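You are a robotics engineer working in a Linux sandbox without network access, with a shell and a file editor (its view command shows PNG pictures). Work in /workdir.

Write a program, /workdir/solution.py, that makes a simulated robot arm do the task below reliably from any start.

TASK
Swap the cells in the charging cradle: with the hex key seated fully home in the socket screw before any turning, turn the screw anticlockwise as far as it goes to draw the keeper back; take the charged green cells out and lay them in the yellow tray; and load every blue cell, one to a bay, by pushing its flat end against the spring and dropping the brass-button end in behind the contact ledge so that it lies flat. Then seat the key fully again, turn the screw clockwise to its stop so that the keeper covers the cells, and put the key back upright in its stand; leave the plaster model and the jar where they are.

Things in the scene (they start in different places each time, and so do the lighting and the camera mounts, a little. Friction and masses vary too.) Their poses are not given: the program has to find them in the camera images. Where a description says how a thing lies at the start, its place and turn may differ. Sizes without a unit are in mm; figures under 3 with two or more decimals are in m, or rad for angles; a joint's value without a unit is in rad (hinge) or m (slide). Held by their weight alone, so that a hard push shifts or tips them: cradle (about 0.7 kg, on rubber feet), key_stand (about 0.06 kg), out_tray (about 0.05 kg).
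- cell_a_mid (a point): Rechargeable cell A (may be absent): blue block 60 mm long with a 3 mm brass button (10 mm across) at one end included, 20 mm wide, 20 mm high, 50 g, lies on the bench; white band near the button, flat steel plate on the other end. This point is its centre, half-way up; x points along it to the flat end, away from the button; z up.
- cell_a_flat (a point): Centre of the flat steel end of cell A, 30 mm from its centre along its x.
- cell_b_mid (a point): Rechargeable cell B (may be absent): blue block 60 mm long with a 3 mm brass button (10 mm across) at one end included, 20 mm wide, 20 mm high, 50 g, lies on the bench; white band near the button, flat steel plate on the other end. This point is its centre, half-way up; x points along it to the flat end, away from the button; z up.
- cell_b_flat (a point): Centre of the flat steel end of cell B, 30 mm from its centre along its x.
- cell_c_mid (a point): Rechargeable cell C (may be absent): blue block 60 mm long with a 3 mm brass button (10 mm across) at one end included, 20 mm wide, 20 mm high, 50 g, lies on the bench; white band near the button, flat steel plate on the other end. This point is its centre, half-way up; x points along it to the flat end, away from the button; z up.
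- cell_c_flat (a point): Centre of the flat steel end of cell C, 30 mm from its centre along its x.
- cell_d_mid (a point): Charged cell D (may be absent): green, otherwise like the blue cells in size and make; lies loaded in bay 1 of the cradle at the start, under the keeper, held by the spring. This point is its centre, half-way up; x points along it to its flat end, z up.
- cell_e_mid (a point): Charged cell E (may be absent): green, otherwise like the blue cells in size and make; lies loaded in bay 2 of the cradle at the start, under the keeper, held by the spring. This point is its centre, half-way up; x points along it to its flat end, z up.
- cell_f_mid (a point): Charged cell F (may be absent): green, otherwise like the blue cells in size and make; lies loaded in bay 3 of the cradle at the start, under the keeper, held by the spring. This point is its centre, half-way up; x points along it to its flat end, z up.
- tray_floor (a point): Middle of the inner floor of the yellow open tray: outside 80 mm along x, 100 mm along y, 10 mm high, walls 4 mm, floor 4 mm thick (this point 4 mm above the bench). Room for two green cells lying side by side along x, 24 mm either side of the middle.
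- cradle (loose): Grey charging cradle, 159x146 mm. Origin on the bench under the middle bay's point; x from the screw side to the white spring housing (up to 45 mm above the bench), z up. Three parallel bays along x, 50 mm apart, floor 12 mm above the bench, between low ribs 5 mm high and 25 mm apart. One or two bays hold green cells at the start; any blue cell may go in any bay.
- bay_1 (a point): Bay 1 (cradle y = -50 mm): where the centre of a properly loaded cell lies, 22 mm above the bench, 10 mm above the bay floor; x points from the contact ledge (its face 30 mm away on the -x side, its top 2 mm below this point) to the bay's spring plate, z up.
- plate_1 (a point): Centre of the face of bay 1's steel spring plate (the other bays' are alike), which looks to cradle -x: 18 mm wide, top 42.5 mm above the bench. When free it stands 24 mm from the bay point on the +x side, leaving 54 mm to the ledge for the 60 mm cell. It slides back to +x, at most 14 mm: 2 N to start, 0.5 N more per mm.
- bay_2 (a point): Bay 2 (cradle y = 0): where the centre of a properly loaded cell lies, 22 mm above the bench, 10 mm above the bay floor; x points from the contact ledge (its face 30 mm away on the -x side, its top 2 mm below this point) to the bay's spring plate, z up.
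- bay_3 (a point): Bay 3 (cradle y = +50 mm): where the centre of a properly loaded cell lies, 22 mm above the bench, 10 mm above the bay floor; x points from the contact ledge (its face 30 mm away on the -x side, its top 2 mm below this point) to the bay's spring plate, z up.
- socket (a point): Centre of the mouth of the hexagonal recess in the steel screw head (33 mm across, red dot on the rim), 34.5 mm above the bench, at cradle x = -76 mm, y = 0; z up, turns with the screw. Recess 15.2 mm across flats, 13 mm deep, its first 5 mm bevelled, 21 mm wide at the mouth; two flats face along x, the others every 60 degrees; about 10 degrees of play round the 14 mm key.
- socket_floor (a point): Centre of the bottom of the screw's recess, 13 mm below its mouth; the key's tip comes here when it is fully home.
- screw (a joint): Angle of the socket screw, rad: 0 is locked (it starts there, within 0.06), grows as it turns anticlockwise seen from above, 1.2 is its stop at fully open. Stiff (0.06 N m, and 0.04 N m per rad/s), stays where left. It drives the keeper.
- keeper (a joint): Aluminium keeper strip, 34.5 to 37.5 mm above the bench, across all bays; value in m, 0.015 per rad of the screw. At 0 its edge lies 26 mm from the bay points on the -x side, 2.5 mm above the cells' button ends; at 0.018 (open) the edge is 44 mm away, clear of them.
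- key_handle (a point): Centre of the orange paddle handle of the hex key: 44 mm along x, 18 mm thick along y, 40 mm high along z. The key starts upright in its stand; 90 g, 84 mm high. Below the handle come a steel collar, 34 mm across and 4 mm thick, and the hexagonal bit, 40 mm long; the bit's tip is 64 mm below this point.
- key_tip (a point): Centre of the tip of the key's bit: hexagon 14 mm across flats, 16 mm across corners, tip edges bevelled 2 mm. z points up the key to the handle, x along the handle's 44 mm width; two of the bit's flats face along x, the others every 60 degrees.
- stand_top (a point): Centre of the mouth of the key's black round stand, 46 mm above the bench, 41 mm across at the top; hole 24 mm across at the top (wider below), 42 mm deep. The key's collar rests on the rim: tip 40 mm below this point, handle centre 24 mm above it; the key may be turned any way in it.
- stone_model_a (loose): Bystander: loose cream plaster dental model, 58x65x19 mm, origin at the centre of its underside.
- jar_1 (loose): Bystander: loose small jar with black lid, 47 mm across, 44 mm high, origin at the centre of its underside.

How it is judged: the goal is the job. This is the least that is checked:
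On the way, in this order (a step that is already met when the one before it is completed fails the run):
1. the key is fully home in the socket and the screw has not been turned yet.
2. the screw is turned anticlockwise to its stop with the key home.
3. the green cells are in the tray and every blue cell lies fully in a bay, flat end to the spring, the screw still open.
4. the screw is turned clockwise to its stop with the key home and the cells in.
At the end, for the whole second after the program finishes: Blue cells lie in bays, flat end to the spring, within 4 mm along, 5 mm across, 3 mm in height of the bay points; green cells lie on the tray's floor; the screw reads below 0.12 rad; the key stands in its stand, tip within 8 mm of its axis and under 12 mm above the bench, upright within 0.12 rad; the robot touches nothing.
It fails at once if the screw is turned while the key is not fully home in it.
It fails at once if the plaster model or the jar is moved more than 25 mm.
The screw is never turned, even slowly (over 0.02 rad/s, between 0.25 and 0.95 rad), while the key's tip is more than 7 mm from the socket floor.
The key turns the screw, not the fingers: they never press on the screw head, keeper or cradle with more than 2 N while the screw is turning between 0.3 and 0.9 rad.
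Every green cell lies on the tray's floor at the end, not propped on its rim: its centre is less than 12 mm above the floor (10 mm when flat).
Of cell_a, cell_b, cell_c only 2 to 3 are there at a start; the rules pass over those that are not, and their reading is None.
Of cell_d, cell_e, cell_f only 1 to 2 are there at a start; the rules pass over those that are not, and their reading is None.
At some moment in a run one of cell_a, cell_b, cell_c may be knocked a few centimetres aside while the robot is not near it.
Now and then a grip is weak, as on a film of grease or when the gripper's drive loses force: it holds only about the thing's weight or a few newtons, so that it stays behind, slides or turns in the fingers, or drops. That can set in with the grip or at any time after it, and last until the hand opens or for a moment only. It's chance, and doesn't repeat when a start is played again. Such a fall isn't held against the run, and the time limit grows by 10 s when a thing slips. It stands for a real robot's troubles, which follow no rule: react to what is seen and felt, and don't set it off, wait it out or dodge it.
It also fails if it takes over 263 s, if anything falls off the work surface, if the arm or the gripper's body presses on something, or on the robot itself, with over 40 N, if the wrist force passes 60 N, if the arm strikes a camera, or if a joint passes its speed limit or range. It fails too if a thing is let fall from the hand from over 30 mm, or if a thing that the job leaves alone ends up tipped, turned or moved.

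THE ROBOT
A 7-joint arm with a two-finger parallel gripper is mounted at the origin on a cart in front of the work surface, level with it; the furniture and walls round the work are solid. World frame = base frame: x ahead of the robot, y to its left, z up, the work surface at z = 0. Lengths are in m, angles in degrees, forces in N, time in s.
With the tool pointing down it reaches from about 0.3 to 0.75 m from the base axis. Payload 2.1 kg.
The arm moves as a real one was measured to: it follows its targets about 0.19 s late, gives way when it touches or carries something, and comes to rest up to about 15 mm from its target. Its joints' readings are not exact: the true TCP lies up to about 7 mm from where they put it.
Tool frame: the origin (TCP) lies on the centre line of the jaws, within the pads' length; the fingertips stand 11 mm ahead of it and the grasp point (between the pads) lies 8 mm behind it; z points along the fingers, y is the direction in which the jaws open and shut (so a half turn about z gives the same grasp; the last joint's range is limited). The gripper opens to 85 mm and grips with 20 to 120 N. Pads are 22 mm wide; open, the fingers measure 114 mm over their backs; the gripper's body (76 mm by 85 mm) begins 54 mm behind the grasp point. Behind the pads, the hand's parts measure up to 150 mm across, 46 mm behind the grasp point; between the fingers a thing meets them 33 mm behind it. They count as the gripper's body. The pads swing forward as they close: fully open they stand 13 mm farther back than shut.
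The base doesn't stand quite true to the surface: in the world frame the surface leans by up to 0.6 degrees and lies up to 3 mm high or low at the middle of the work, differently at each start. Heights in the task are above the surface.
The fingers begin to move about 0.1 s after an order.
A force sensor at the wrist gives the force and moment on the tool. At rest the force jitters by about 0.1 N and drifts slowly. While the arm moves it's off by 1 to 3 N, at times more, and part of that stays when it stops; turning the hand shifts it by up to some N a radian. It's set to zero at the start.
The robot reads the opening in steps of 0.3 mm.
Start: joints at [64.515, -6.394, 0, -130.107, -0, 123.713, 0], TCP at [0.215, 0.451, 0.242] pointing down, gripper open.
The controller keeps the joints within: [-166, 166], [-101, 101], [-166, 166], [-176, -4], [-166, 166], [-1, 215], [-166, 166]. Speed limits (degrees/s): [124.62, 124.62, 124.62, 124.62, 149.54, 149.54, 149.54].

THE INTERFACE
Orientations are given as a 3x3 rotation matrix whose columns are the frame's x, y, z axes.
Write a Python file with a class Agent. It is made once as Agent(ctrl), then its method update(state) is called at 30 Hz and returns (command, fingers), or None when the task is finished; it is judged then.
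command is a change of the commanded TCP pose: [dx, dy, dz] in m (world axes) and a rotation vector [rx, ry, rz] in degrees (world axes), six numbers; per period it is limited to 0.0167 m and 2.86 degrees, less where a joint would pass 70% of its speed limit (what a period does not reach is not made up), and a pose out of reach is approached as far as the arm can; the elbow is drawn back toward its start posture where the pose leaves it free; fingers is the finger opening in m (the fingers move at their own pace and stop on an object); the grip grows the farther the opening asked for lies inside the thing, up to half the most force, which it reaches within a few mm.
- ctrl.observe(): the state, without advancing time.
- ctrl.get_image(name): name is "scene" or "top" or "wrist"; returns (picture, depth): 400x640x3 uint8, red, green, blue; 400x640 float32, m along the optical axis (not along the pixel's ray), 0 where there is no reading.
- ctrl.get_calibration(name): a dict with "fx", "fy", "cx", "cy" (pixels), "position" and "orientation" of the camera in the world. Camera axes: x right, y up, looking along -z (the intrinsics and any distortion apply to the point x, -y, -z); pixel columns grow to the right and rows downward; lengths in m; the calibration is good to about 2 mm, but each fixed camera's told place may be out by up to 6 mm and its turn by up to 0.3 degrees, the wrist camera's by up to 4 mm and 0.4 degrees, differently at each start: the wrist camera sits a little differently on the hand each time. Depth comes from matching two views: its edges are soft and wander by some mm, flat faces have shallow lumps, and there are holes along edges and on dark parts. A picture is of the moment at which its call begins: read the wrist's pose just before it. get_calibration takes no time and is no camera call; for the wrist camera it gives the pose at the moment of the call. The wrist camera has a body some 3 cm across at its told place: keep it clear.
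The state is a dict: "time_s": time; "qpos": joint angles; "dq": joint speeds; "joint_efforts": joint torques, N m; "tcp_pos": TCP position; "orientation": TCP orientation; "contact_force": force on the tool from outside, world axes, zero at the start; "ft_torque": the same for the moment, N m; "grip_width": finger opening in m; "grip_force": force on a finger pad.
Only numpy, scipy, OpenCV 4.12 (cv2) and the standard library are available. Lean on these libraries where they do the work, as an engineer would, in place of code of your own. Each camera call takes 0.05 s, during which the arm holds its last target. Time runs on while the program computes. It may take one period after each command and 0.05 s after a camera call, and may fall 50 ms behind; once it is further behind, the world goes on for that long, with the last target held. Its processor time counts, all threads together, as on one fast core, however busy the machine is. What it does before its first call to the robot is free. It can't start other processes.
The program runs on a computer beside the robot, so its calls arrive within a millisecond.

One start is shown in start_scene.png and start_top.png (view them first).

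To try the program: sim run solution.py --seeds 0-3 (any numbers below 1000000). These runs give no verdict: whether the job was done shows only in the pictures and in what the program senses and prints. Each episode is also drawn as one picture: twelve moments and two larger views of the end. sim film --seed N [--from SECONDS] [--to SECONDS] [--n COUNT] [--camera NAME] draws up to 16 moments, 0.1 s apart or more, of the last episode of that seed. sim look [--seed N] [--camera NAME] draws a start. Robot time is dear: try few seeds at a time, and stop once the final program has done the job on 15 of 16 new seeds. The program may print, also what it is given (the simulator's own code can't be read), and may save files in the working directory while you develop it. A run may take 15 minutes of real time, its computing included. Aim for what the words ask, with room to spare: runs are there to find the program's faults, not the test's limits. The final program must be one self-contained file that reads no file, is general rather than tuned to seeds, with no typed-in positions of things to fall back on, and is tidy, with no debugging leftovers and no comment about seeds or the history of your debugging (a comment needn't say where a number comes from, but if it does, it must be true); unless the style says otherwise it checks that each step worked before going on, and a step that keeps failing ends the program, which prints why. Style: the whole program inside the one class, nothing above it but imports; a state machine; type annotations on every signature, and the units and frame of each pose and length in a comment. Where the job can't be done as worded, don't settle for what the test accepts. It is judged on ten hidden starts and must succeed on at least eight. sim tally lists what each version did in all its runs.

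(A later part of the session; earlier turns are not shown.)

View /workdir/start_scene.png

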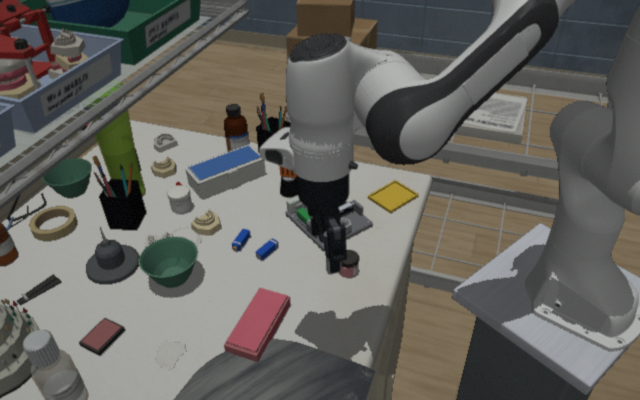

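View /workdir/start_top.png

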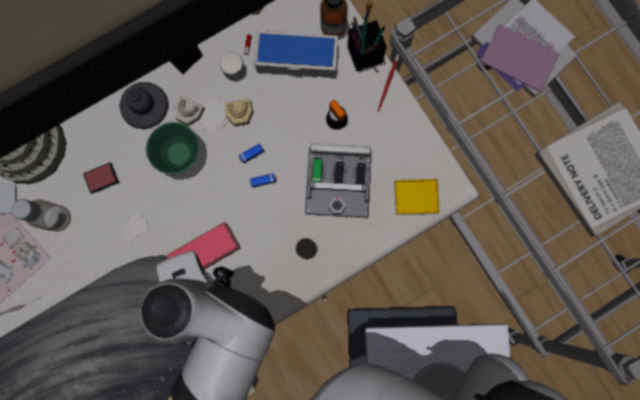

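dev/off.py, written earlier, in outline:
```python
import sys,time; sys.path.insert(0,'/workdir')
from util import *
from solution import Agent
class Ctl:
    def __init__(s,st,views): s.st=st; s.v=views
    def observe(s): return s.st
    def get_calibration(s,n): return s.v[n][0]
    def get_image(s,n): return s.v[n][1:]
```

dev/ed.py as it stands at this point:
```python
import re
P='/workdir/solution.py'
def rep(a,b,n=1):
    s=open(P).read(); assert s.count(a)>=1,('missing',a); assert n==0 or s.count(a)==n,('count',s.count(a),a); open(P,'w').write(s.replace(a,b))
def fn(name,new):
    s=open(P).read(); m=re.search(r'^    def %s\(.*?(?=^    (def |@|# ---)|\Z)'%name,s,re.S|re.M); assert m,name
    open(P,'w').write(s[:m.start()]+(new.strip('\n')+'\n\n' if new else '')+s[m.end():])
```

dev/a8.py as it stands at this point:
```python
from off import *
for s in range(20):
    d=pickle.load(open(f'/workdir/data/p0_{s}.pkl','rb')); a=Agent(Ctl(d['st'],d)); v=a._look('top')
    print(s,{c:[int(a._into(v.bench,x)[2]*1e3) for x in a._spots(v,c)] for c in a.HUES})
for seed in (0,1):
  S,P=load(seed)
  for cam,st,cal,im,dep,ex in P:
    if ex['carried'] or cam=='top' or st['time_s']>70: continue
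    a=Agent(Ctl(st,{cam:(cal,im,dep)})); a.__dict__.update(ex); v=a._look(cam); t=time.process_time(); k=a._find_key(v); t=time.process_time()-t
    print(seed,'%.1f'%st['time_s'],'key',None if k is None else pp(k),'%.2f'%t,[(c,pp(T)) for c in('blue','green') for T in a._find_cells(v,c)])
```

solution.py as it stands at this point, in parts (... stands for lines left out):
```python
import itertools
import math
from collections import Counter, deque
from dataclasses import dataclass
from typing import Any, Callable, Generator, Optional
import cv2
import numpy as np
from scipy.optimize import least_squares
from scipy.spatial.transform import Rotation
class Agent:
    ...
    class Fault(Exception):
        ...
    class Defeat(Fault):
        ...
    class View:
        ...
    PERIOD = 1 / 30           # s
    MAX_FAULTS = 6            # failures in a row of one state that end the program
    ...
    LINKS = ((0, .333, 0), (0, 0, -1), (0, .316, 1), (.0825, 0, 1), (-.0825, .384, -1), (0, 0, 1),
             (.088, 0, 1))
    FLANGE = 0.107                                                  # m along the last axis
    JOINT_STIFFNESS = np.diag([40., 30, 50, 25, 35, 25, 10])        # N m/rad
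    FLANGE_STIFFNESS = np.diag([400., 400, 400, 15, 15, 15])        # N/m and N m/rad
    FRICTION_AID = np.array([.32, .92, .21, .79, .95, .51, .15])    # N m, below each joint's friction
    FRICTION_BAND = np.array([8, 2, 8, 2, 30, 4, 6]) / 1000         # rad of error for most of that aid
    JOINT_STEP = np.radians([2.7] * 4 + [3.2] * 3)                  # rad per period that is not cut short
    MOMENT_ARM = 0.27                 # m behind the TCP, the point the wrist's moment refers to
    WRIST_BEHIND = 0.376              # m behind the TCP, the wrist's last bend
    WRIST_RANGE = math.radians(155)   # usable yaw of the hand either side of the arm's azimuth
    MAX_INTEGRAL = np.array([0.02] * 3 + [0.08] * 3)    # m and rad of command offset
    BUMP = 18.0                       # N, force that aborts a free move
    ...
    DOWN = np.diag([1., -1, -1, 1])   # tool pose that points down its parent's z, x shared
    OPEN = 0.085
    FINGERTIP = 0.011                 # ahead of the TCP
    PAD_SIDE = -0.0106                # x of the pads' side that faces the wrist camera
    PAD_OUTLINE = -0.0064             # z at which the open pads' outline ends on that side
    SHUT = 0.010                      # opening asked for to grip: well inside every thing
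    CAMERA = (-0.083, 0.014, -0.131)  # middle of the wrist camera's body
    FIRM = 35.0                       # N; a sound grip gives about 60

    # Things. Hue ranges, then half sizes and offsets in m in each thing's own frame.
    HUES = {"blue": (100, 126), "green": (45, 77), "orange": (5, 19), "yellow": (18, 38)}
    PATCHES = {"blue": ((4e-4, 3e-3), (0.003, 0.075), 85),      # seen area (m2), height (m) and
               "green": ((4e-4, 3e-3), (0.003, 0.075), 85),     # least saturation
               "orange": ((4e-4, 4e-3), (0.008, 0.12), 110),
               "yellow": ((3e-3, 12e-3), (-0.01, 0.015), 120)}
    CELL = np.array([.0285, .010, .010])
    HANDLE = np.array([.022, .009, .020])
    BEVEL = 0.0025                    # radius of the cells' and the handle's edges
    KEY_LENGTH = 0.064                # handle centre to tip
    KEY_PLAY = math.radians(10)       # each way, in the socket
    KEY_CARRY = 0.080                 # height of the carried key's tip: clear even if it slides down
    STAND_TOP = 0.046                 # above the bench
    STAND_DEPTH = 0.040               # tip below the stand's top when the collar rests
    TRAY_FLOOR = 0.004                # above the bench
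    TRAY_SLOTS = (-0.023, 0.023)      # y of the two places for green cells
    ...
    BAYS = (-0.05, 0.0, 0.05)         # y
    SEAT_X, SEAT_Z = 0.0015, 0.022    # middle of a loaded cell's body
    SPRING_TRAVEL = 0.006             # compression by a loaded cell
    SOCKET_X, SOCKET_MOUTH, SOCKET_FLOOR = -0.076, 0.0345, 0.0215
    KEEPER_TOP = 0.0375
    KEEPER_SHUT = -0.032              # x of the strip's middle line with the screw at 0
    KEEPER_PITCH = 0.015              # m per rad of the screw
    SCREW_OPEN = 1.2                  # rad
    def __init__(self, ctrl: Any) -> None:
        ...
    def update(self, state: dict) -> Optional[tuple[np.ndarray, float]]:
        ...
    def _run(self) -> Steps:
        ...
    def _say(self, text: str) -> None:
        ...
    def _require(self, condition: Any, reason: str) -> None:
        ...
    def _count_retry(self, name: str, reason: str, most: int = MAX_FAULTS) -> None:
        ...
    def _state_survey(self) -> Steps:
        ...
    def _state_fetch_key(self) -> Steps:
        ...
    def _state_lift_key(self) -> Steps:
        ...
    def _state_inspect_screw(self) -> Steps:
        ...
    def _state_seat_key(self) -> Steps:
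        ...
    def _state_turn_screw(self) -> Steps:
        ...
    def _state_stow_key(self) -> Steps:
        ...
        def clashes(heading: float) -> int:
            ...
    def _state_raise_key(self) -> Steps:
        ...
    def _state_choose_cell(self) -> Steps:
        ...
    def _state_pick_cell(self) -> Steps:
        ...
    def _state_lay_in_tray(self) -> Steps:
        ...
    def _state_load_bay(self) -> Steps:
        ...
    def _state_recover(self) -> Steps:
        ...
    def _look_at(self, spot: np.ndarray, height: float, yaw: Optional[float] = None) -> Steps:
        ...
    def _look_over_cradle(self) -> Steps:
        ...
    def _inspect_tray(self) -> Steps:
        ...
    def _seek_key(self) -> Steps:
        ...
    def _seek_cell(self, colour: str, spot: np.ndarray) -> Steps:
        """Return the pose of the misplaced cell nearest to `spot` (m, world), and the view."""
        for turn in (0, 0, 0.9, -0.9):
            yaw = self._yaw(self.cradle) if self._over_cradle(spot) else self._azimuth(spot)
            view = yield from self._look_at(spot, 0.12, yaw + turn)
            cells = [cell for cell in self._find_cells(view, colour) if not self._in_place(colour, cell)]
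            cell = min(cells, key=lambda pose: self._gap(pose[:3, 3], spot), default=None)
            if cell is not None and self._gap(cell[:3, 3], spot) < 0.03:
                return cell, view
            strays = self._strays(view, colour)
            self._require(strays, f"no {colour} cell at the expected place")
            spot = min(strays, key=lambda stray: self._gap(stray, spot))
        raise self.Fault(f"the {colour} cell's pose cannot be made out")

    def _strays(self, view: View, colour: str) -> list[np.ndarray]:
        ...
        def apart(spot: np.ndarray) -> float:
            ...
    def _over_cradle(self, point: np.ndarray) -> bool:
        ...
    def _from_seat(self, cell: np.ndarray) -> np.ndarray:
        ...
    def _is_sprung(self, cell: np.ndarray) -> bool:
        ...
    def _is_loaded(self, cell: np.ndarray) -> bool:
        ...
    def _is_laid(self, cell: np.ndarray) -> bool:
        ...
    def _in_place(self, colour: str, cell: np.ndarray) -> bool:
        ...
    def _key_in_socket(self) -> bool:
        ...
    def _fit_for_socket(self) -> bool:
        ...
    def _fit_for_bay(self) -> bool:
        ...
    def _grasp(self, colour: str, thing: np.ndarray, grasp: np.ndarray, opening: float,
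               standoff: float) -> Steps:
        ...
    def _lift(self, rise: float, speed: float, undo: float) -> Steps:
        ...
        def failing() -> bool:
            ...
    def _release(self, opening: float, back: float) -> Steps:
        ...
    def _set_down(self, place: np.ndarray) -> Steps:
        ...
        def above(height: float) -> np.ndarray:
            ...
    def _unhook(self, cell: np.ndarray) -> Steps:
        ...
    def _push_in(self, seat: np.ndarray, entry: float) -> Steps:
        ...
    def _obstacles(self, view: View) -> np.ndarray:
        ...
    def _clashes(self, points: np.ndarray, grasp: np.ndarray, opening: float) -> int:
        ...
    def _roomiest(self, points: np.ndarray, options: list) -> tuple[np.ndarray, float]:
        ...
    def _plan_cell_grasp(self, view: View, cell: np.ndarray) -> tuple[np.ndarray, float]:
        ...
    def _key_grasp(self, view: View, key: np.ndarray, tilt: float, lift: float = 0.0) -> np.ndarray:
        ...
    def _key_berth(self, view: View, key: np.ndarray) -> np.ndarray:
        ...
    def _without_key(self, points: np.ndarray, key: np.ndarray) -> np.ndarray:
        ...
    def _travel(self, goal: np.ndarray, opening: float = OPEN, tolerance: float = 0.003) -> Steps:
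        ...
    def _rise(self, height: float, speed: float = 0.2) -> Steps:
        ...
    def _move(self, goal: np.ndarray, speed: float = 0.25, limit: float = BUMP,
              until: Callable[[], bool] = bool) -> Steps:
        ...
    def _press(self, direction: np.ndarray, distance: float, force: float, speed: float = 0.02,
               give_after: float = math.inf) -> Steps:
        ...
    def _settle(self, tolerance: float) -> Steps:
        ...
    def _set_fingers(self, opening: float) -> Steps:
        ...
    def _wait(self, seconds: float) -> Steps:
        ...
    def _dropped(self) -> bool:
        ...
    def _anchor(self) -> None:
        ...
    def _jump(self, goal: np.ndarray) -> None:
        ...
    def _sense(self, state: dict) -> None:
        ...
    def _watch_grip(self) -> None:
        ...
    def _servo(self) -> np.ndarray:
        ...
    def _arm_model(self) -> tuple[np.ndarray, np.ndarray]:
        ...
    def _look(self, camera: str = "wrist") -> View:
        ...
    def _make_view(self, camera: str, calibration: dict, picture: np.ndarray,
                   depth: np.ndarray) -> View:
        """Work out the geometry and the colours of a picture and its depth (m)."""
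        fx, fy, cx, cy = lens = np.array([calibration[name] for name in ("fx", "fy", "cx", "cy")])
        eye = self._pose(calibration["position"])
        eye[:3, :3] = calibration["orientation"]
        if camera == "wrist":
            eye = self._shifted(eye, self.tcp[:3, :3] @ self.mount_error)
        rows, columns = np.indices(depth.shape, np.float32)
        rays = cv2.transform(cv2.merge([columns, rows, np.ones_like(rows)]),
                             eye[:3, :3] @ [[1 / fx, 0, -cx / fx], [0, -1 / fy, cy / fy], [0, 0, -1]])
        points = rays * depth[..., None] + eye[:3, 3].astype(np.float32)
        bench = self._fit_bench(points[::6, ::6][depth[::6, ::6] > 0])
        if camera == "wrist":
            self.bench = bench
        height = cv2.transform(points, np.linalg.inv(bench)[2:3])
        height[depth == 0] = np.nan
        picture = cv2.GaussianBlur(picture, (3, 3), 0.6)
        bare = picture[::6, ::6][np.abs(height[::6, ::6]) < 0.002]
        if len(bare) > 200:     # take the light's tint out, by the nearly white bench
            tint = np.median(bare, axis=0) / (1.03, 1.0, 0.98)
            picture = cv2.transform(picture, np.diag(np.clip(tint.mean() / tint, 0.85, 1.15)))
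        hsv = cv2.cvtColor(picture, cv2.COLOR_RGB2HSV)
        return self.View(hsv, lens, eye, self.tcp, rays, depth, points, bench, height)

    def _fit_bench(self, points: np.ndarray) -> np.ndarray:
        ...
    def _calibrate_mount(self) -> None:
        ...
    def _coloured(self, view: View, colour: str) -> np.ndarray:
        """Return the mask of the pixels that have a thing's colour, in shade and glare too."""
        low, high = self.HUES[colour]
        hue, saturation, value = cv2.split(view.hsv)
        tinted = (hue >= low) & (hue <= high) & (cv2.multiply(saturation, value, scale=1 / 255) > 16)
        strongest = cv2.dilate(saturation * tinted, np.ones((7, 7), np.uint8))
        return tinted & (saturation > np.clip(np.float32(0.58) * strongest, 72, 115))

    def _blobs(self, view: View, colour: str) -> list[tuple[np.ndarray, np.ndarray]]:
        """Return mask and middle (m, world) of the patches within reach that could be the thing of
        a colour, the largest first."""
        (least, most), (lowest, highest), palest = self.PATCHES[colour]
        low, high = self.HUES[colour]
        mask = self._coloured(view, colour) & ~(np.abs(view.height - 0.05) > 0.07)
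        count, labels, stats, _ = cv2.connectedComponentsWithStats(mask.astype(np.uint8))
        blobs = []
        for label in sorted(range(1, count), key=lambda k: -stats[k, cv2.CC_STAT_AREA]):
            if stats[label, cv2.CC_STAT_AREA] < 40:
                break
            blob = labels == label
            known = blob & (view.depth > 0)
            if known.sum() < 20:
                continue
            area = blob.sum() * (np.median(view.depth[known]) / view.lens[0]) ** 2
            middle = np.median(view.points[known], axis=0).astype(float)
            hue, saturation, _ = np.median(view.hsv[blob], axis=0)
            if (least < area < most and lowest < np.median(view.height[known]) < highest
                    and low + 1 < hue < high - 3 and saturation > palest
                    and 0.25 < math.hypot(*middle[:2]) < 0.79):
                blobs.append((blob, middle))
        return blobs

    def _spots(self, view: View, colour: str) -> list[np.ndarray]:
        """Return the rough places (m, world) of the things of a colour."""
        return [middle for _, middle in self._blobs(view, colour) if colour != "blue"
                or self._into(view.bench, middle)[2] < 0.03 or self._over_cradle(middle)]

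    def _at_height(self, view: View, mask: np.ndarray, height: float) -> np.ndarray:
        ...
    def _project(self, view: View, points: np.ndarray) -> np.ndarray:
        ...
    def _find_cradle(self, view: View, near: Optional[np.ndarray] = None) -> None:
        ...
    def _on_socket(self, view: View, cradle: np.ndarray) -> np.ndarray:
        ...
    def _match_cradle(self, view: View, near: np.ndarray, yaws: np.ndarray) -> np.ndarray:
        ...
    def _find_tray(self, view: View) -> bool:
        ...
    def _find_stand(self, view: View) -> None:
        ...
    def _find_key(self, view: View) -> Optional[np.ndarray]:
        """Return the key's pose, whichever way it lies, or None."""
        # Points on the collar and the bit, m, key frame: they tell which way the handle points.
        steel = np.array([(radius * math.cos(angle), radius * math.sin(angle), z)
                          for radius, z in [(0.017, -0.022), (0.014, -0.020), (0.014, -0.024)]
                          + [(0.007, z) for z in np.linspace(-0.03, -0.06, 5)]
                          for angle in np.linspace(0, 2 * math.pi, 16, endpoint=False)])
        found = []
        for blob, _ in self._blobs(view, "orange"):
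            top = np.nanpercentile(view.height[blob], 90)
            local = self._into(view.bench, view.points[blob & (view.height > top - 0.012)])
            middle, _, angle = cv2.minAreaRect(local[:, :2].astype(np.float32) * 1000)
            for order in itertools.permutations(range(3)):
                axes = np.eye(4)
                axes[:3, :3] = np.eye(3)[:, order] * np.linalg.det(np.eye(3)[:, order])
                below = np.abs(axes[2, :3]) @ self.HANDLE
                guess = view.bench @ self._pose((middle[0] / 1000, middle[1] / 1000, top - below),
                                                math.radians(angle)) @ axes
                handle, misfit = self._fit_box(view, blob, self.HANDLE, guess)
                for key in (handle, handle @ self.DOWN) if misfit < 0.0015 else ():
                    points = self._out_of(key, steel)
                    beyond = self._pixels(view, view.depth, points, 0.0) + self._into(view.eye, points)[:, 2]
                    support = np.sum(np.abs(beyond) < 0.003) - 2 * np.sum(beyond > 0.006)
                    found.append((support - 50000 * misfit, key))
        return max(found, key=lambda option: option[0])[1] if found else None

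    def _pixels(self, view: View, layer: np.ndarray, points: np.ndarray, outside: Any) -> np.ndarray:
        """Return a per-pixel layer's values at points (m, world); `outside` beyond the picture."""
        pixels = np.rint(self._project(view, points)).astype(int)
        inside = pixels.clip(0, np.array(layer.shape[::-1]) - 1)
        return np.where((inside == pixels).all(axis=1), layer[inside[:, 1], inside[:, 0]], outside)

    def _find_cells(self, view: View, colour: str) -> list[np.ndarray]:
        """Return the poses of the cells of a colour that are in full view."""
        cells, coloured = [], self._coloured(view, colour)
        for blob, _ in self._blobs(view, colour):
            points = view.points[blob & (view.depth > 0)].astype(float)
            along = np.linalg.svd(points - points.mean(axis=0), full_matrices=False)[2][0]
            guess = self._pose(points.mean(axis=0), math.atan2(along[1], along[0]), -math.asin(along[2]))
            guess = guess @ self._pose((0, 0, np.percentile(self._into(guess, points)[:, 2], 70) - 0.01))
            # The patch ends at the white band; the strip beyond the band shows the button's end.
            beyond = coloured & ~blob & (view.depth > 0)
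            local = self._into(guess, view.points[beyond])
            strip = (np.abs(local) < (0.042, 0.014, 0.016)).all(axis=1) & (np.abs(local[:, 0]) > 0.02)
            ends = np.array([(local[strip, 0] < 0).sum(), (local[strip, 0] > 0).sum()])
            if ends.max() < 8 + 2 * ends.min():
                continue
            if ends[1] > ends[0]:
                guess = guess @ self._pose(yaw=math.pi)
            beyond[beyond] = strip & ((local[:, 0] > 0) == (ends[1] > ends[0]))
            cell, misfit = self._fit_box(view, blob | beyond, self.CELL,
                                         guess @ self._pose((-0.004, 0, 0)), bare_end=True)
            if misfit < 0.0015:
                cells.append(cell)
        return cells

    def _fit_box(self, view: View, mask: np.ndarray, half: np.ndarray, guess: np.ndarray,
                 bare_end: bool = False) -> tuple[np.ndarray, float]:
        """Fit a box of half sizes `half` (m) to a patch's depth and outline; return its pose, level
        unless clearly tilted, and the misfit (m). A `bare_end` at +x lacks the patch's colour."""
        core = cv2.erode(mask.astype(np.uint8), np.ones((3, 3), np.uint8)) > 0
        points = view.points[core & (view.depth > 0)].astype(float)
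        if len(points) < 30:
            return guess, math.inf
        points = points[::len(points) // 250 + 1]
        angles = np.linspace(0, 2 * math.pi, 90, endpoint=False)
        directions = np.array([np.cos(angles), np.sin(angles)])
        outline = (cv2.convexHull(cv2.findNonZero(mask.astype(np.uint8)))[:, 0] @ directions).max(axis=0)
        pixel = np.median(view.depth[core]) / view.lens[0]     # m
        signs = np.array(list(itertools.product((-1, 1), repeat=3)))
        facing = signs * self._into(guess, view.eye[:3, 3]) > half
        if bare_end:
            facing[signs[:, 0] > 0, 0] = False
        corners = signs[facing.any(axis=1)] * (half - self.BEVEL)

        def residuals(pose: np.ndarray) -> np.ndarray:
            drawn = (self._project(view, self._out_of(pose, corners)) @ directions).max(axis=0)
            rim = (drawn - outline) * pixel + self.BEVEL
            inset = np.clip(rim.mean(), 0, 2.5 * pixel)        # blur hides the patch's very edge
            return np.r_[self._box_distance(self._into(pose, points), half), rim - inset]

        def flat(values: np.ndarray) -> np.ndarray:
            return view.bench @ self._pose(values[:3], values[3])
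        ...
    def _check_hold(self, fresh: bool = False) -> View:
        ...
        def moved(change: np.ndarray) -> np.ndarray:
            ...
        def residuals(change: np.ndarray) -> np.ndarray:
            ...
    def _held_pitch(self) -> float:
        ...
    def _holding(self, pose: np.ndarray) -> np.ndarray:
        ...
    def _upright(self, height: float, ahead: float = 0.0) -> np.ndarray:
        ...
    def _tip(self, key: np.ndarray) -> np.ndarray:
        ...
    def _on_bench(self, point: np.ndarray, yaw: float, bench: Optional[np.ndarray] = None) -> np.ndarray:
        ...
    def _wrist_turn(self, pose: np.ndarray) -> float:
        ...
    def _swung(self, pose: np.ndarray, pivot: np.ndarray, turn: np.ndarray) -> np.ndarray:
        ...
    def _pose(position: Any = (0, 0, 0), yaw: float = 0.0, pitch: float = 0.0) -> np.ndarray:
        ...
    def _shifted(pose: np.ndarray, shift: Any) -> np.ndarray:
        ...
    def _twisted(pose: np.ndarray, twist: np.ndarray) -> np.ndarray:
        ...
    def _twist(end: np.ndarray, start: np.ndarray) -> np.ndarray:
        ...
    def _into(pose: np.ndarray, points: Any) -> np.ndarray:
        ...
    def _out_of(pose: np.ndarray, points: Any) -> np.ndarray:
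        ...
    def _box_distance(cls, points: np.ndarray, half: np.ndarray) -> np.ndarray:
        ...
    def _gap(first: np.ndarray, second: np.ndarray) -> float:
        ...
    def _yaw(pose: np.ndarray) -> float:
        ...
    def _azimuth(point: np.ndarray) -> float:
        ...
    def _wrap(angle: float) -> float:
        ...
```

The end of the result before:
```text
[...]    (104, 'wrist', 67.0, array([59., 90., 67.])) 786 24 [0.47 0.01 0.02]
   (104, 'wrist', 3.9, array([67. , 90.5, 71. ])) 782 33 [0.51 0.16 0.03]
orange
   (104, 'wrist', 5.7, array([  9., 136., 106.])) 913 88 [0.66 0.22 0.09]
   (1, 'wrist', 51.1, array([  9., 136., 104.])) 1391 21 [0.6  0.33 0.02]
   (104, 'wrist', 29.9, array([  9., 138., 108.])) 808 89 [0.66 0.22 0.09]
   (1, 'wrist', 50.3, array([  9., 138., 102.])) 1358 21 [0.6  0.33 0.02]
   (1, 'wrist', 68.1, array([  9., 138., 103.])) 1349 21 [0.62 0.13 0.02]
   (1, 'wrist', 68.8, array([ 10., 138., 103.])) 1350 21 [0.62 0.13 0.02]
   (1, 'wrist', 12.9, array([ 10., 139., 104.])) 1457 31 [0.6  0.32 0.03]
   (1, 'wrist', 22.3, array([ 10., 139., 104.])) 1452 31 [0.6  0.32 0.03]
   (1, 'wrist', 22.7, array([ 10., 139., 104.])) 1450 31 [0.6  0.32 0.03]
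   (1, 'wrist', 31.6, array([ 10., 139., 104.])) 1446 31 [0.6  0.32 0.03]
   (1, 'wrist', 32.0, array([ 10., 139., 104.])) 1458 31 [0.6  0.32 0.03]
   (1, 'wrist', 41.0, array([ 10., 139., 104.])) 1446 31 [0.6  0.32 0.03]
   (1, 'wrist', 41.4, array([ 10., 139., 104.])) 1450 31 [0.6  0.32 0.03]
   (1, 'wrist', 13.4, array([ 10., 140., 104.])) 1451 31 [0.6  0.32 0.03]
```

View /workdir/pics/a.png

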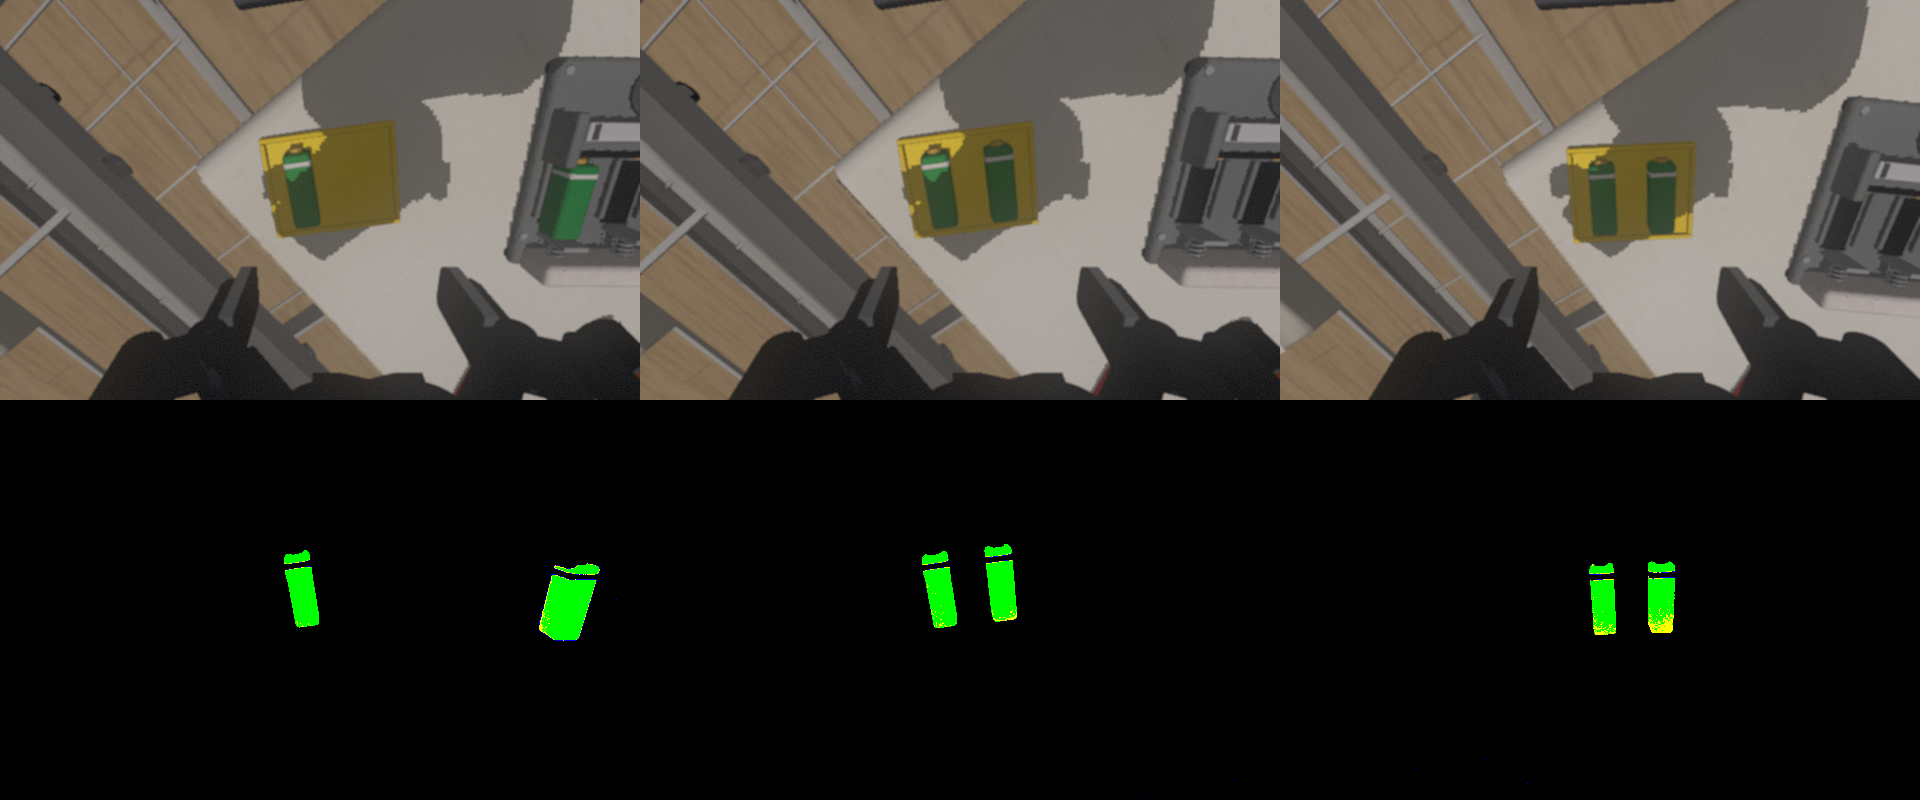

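```bash
cd /workdir/dev && cp ../solution.py old_sol.py && cat > a20.py <<'E'
from off import *
for s in range(20):
    d=pickle.load(open(f'/workdir/data/p0_{s}.pkl','rb')); print(s,[np.percentile(cv2.GaussianBlur(d[c][1],(3,3),.6)[::6,::6].min(axis=2),[1,95]).tolist() for c in('wrist','top')])
E
python3 a20.py; cat > e20.py <<'E'
from ed import *
rep('''        bare = picture[::6, ::6][np.abs''','''        haze = max(0.0, np.percentile(picture[::6, ::6], 1) - 8)    # the darkest parts are black
        picture = cv2.subtract(picture, (haze,) * 4)
        bare = picture[::6, ::6][np.abs''')
rep('''(0.003, 0.075), 85),      # seen''','''(0.003, 0.075), 75),      # seen''')
rep('''(0.003, 0.075), 85),     # least''','''(0.003, 0.075), 75),     # least''')
rep('''np.clip(np.float32(0.58) * strongest, 72, 115))''','''np.clip(np.float32(0.58) * strongest, floor, 115))''')
rep('''        strongest = cv2.dilate''','''        floor = 0.75 * self.PATCHES[colour][2]
        strongest = cv2.dilate''')
E
python3 e20.py; python3 a18.py | grep -v "rej.*array(\[ *1[3-9]\."; cat > a21.py <<'E'
from off import *
import old_sol
from multiprocessing import Pool
def work(seed):
  S,P=load(seed); out=[]
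  for cam,st,cal,im,dep,ex in P:
    if cam!='wrist': continue
    R=[]
    for A in(old_sol.Agent,Agent):
        a=A(Ctl(st,{cam:(cal,im,dep)})); a.__dict__.update(ex); a._say=lambda t:0; r={}
        if ex['carried']:
            a.half=a.CELL if ex['carried']!='orange' else a.HANDLE if st['grip_width']<.03 else a.HANDLE[[1,0,2]]
            try: a._check_hold(); r['hold']=[a.held]
            except a.Fault: r['hold']=[]
        else:
            v=a._look(); r={c:a._find_cells(v,c) for c in('blue','green')}; k=a._find_key(v); r['key']=[] if k is None else [k]
            if a._gap(st['tcp_pos'],a.tray[:3,3])<.04: r['tray']=[a.tray] if a._find_tray(v) else []
        R.append(r)
    for c in R[0]:
        o,n=R[0][c],R[1][c]
        if len(o)!=len(n): print(seed,round(st['time_s'],1),c,len(o),len(n),flush=True)
        for p in o:
            if n: out.append((c,min(np.linalg.norm(p[:3,3]-q[:3,3]) for q in n)*1e3))
  return out
if __name__=='__main__':
  O=sum(Pool(4).map(work,[104,1,2,3,4,5,6,7,8,9,10]),[])
  for c in('blue','green','key','hold','tray'): print(c,np.percentile([o[1] for o in O if o[0]==c],[50,90,99,100]))
E
OMP_NUM_THREADS=1 python3 a21.py
```

```text
0 [[17.0, 155.0], [8.0, 173.0]]
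1 [[17.0, 155.0], [4.0, 153.0]]
2 [[13.0, 152.0], [4.0, 171.0]]
3 [[19.0, 177.0], [6.0, 178.0]]
4 [[16.0, 171.0], [4.0, 185.0]]
5 [[14.0, 189.0], [4.0, 172.0]]
6 [[13.0, 153.0], [6.0, 148.0]]
7 [[13.0, 172.0], [3.0, 164.0]]
8 [[15.0, 180.0], [4.0, 178.0]]
9 [[17.0, 164.0], [3.0, 171.0]]
10 [[17.0, 149.0], [11.0, 173.0]]
11 [[16.0, 164.0], [4.0, 159.0]]
12 [[15.0, 187.0], [4.0, 180.0]]
13 [[21.0, 177.0], [17.680000000000007, 170.0]]
14 [[21.0, 160.0], [7.0, 169.0]]
15 [[18.0, 162.0], [15.0, 167.0]]
16 [[19.0, 165.0], [3.0, 177.0]]
17 [[15.0, 160.0], [11.0, 139.0]]
18 [[16.0, 158.0], [5.0, 152.0]]
19 [[17.0, 179.0], [6.0, 160.0]]
blue 761 hue [108. 109. 109. 113. 115.] sat [ 96. 118. 195. 225.] val [ 38.  59. 125. 182.] area [ 401.  510.  888. 1435. 1571.]
   rej 0 ('17', 'top', 0.0, array([125.,  97.,  88.])) 126.0 524 62 [ 0.68 -0.19  0.06]
   rej 1 ('19', 'top', 0.0, array([125., 100.,  98.])) 126.0 456 58 [ 0.69 -0.2   0.05]
green 467 hue [56. 57. 67. 69. 69.] sat [100.5  112.32 174.   213.  ] val [ 36.  42.  96. 162.] area [ 482.  744.  911. 1403. 1455.]
   rej 2 (10, 'wrist', 121.8, array([75., 95., 50.])) 77.0 828 56 [0.52 0.59 0.06]
orange 200 hue [ 8.  9. 12. 13. 14.] sat [143.   146.98 221.   249.5 ] val [ 58.    58.98  99.   188.5 ] area [ 419.  502.  918. 1559. 1746.]
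yellow 295 hue [21. 22. 25. 29. 31.] sat [175.   180.76 207.   255.  ] val [ 72.  84. 169. 218.] area [3598. 3834. 6692. 8944. 9081.]
104 32.4 green 2 1
104 48.7 blue 2 1
104 59.2 green 1 2
104 61.3 green 1 2
104 64.8 green 0 2
104 67.0 green 1 2
104 70.5 green 0 2
104 72.7 green 1 2
104 76.2 green 0 2
104 78.4 green 1 2
104 82.0 green 0 2
104 84.2 green 1 2
104 87.7 green 0 2
104 89.9 green 1 2
104 93.4 green 0 2
2 172.2 key 1 0
7 94.5 green 2 1
7 105.3 green 1 2
8 22.1 key 1 0
8 90.1 blue 1 2
9 150.0 blue 1 0
10 94.5 blue 2 3
10 107.6 blue 2 3
10 108.4 blue 2 3
blue [ 0.1282  0.3259  1.1425 58.2164]
green [ 0.0921  0.2321  0.6872 49.5108]
key [0.1341 0.3134 0.8355 1.9011]
hold [0.0871 0.2035 0.3853 0.6251]
tray [0.0393 0.1078 0.1857 0.205 ]
```

```bash
cd /workdir/dev && cat > a22.py <<'E'
from off import *
import pickle; O=pickle.load(open('/tmp/O.pkl','rb'))
for o in sorted([o for o in O if o[0]=='orange' and not o[9] and o[4][0]<17],key=lambda o:-o[4][1])[:8]: print(o[1:5])
T=[]
for seed,t,c in((104,32.4,'green'),(104,48.7,'blue'),(7,94.5,'green'),(9,150.0,'blue'),(8,22.1,'orange'),(2,172.2,'orange')):
    S,P=load(seed); cam,st,cal,im,dep,ex=min(P,key=lambda p:abs(p[1]['time_s']-t)); a=Agent(Ctl(st,{cam:(cal,im,dep)})); a.__dict__.update(ex); v=a._look()
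    vis=im[...,::-1].copy(); vis[a._coloured(v,c)]=(255,0,255)
    for k in a._find_cells(v,c) if c!='orange' else []: cv2.circle(vis,tuple(a._project(v,k[None,:3,3])[0].astype(int).tolist()),4,(0,255,255),-1)
    T.append(vis)
cv2.imwrite('/workdir/pics/a.png',np.vstack([np.hstack(T[:3]),np.hstack(T[3:])]))
E
python3 a22.py
```

View /workdir/pics/a.png

```text
('5', 'top', 0.0, array([ 16., 110., 114.]))
(8, 'wrist', 3.7, array([ 16., 106.,  81.]))
(8, 'wrist', 3.8, array([ 16., 105.,  81.]))
(8, 'wrist', 3.8, array([ 16., 105.,  82.]))
(8, 'wrist', 3.9, array([ 16., 105.,  82.]))
(8, 'wrist', 51.2, array([ 15., 105.,  84.]))
(8, 'wrist', 152.5, array([ 15., 105.,  81.]))
(8, 'wrist', 3.7, array([ 15., 104.,  82.]))
```

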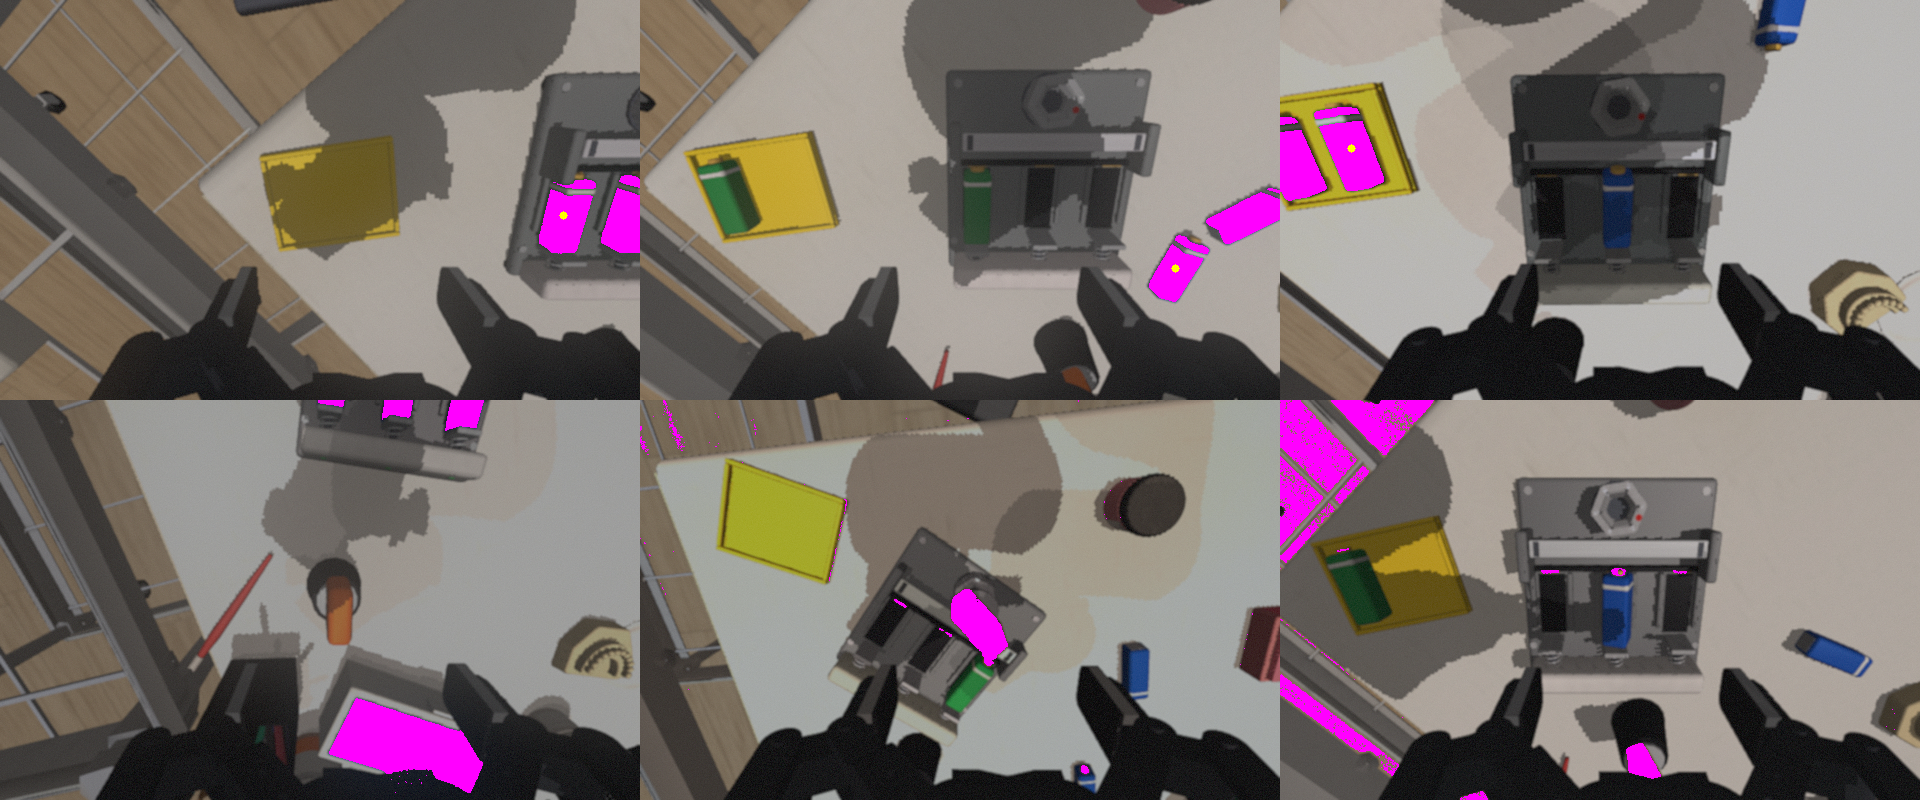

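```bash
cd /workdir/dev && cat > a23.py <<'E'
from off import *
for seed in (104,1,2,3,4,5,6,7,8,9,10):
    S,P=load(seed); first=None; print('seed',seed); last=[]
    for cam,st,cal,im,dep,ex in P:
        a=Agent(Ctl(st,{cam:(cal,im,dep)})); a.__dict__.update(ex)
        if ex['carried']=='blue': break
        v=a._look(cam); sp=a._spots(v,'blue')
        new=[p for p in sp if all(a._gap(p,q)>.018 for q in last)]
        if new: print('  ',round(st['time_s'],1),cam,[np.round(p[:2]*1e3).tolist() for p in new]); last+=new
E
python3 a23.py; cd ..; sim film --seed 104 --from 22 --to 31 --n 16 --camera top
```

```text
seed 104
   0.0 top [[505.0, 383.0], [585.0, 323.0]]
   24.9 wrist [[524.0, 375.0]]
   27.5 wrist [[564.0, 352.0]]
   29.9 wrist [[554.0, 371.0]]
seed 1
   0.0 top [[603.0, 360.0], [452.0, 476.0]]
   3.4 wrist [[469.0, 462.0]]
   42.8 wrist [[599.0, 380.0]]
seed 2
   0.0 top [[460.0, 361.0], [571.0, 357.0], [506.0, 442.0]]
   5.5 wrist [[521.0, 433.0]]
   61.4 wrist [[492.0, 464.0]]
seed 3
   0.0 top [[435.0, 408.0], [368.0, 335.0]]
   12.0 wrist [[390.0, 337.0]]
   39.4 wrist [[358.0, 384.0]]
   61.5 wrist [[379.0, 388.0]]
   110.7 wrist [[455.0, 409.0]]
seed 4
   0.0 top [[528.0, 353.0], [487.0, 407.0], [396.0, 351.0]]
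   31.6 wrist [[414.0, 344.0]]
   83.0 wrist [[522.0, 390.0]]
seed 5
   0.0 top [[565.0, 336.0], [408.0, 378.0], [486.0, 339.0]]
   5.6 wrist [[432.0, 369.0]]
seed 6
   0.0 top [[637.0, 301.0], [347.0, 361.0], [527.0, 307.0]]
   8.4 wrist [[546.0, 306.0]]
   29.1 wrist [[370.0, 402.0]]
seed 7
   0.0 top [[499.0, 449.0], [424.0, 376.0]]
   49.8 wrist [[412.0, 350.0]]
seed 8
   0.0 top [[434.0, 361.0], [598.0, 347.0]]
   9.7 wrist [[456.0, 360.0]]
   28.7 wrist [[611.0, 400.0]]
seed 9
   0.0 top [[393.0, 380.0], [502.0, 317.0], [593.0, 380.0]]
   41.4 wrist [[580.0, 366.0]]
   42.5 wrist [[355.0, 398.0]]
seed 10
   0.0 top [[475.0, 354.0], [385.0, 362.0], [520.0, 461.0]]
   5.3 wrist [[486.0, 335.0]]
   17.6 wrist [[562.0, 441.0]]
   56.6 wrist [[396.0, 346.0]]
picture: /workdir/pics/part_1_104.png
```

View /workdir/pics/part_1_104.png

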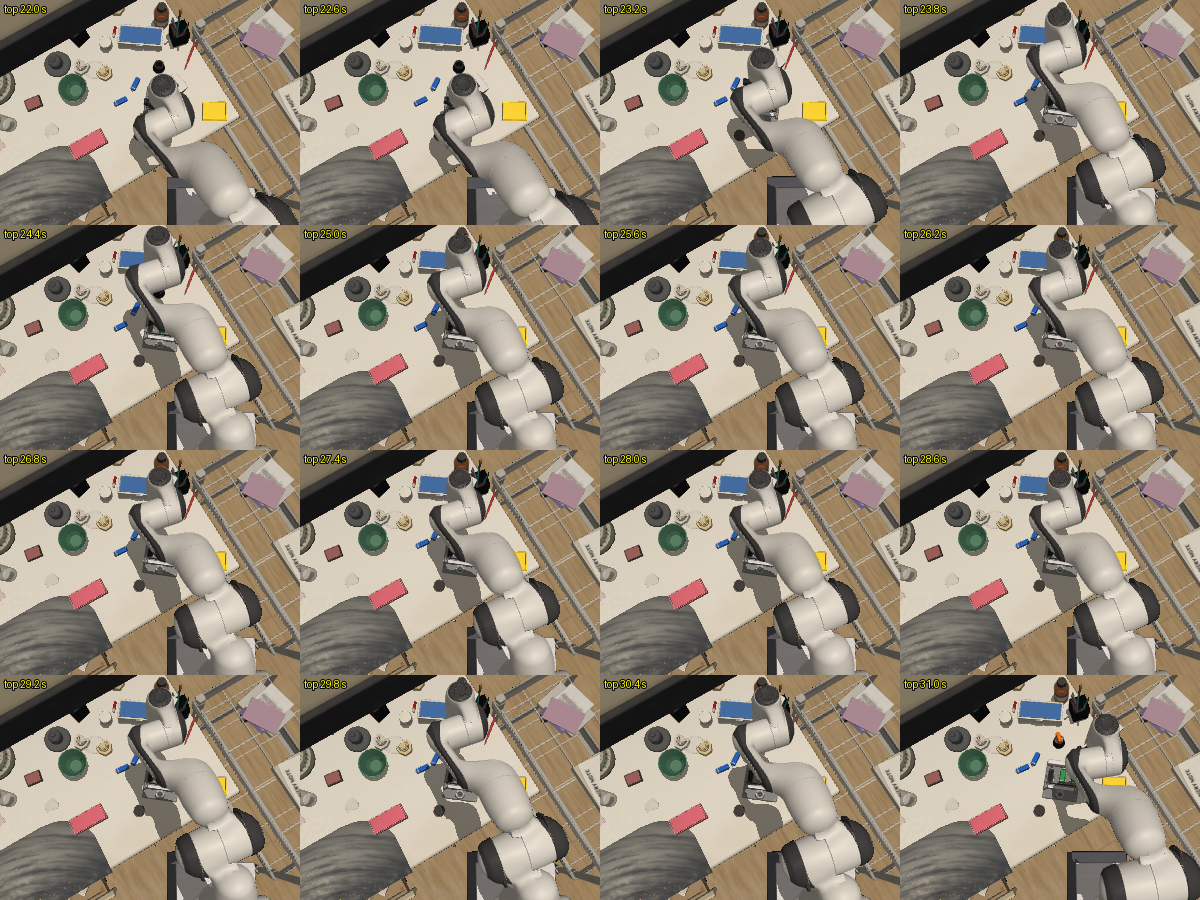

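```bash
cd /workdir/dev && cp ../solution.py old_sol.py && cat > e21.py <<'E'
from ed import *
fn('_find_cells','''
    def _find_cells(self, view: View, colour: str) -> list[np.ndarray]:
        """Return the poses of the cells of a colour that are in full view."""
        cells, coloured = [], self._coloured(view, colour)
        for blob, _ in self._blobs(view, colour):
            found = self._fit_cell(view, blob, coloured & ~blob)
            if not found and self._area(view, blob) > 1.4e-3:       # two cells may touch
                for part in self._split(view, blob):
                    found += self._fit_cell(view, part, coloured & ~blob)
            cells += found
        return cells

    def _split(self, view: View, blob: np.ndarray) -> list[np.ndarray]:
        """Return the masks of the two oblong parts that best make up a patch."""
        blob = blob & (view.depth > 0)
        mixture = cv2.ml.EM_create()
        mixture.setClustersNumber(2)
        mixture.setCovarianceMatrixType(cv2.ml.EM_COV_MAT_GENERIC)
        points = view.points[blob][:, :2] * 1000        # mm, world
        mixture.trainEM(points[::len(points) // 400 + 1].copy())
        second = blob.copy()
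        second[blob] = mixture.predict(points)[1][:, 1] > 0.5
        return [part for part in (blob & ~second, second) if part.sum() > blob.sum() / 4]

    def _fit_cell(self, view: View, patch: np.ndarray, others: np.ndarray) -> list[np.ndarray]:
        """Return a list with the pose of the cell that a patch belongs to, or an empty one.

        The patch ends at the white band. Among the `others`, pixels of the same colour, the strip
        beyond the band shows which end has the button.
        """
        points = view.points[patch & (view.depth > 0)].astype(float)
        along = np.linalg.svd(points - points.mean(axis=0), full_matrices=False)[2][0]
        guess = self._pose(points.mean(axis=0), math.atan2(along[1], along[0]), -math.asin(along[2]))
        guess = guess @ self._pose((0, 0, np.percentile(self._into(guess, points)[:, 2], 70) - 0.01))
        others = others & (view.depth > 0)
        fits = []
        for pose in (guess, guess @ self._pose(yaw=math.pi)):
            band = np.percentile(self._into(pose, points)[:, 0], 1)     # x, m, frame of `pose`
            x, y, z = self._into(pose, view.points[others]).T
            strip = others.copy()
            strip[others] = (band - 0.015 < x) & (x < -0.02) & (np.abs(y) < 0.014) & (np.abs(z) < 0.016)
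            if strip.sum() >= 8:
                fits.append(self._fit_box(view, patch | strip, self.CELL,
                                          pose @ self._pose((-0.004, 0, 0)), bare_end=True))
        return [cell for cell, misfit in sorted(fits, key=lambda fit: fit[1])[:1] if misfit < 0.0015]
''')
rep('''            area = blob.sum() * (np.median(view.depth[known]) / view.lens[0]) ** 2
''','')
rep('''if (least < area < most and lowest''','''if (least < self._area(view, blob) < most and lowest''')
rep('''    def _spots(self''','''    def _area(self, view: View, mask: np.ndarray) -> float:
        """Return the area (m2) that a patch covers, square to the camera."""
        return mask.sum() * (np.median(view.depth[mask & (view.depth > 0)]) / view.lens[0]) ** 2

    def _spots(self''')
rep('''{"blue": ((4e-4, 3e-3)''','''{"blue": ((4e-4, 4e-3)''')
rep('''(0.008, 0.12), 110),''','''(0.008, 0.12), 122),''')
rep('''        floor = 0.75 * self.PATCHES[colour][2]
''','''        floor = min(72, 0.75 * self.PATCHES[colour][2])
''')
rep('''            top = np.nanpercentile(view.height[blob], 90)
''','''            blob = blob & (view.hsv[..., 0] < np.median(view.hsv[blob, 0]) + 5)     # no brass buttons
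            top = np.nanpercentile(view.height[blob], 90)
''')
rep('''            cell = min(cells, key=lambda pose: self._gap(pose[:3, 3], spot), default=None)
            if cell is not None and self._gap(cell[:3, 3], spot) < 0.03:
                return cell, view
''','''            cells = [cell for cell in cells if self._gap(cell[:3, 3], spot) < 0.042]
            if cells:
                return cells[self.faults["pick_cell"] % len(cells)], view
''')
rep('misplaced cell nearest to `spot`','misplaced cell at `spot`')
E
python3 e21.py; OMP_NUM_THREADS=1 python3 a21.py
```

```text
104 29.9 blue 1 2
104 48.7 blue 1 2
8 22.1 key 0 1
blue [0.     0.0206 0.2195 0.5806]
green [0. 0. 0. 0.]
key [0.     0.1588 1.0791 1.3078]
hold [0.     0.     0.     0.0716]
tray [0. 0. 0. 0.]
```

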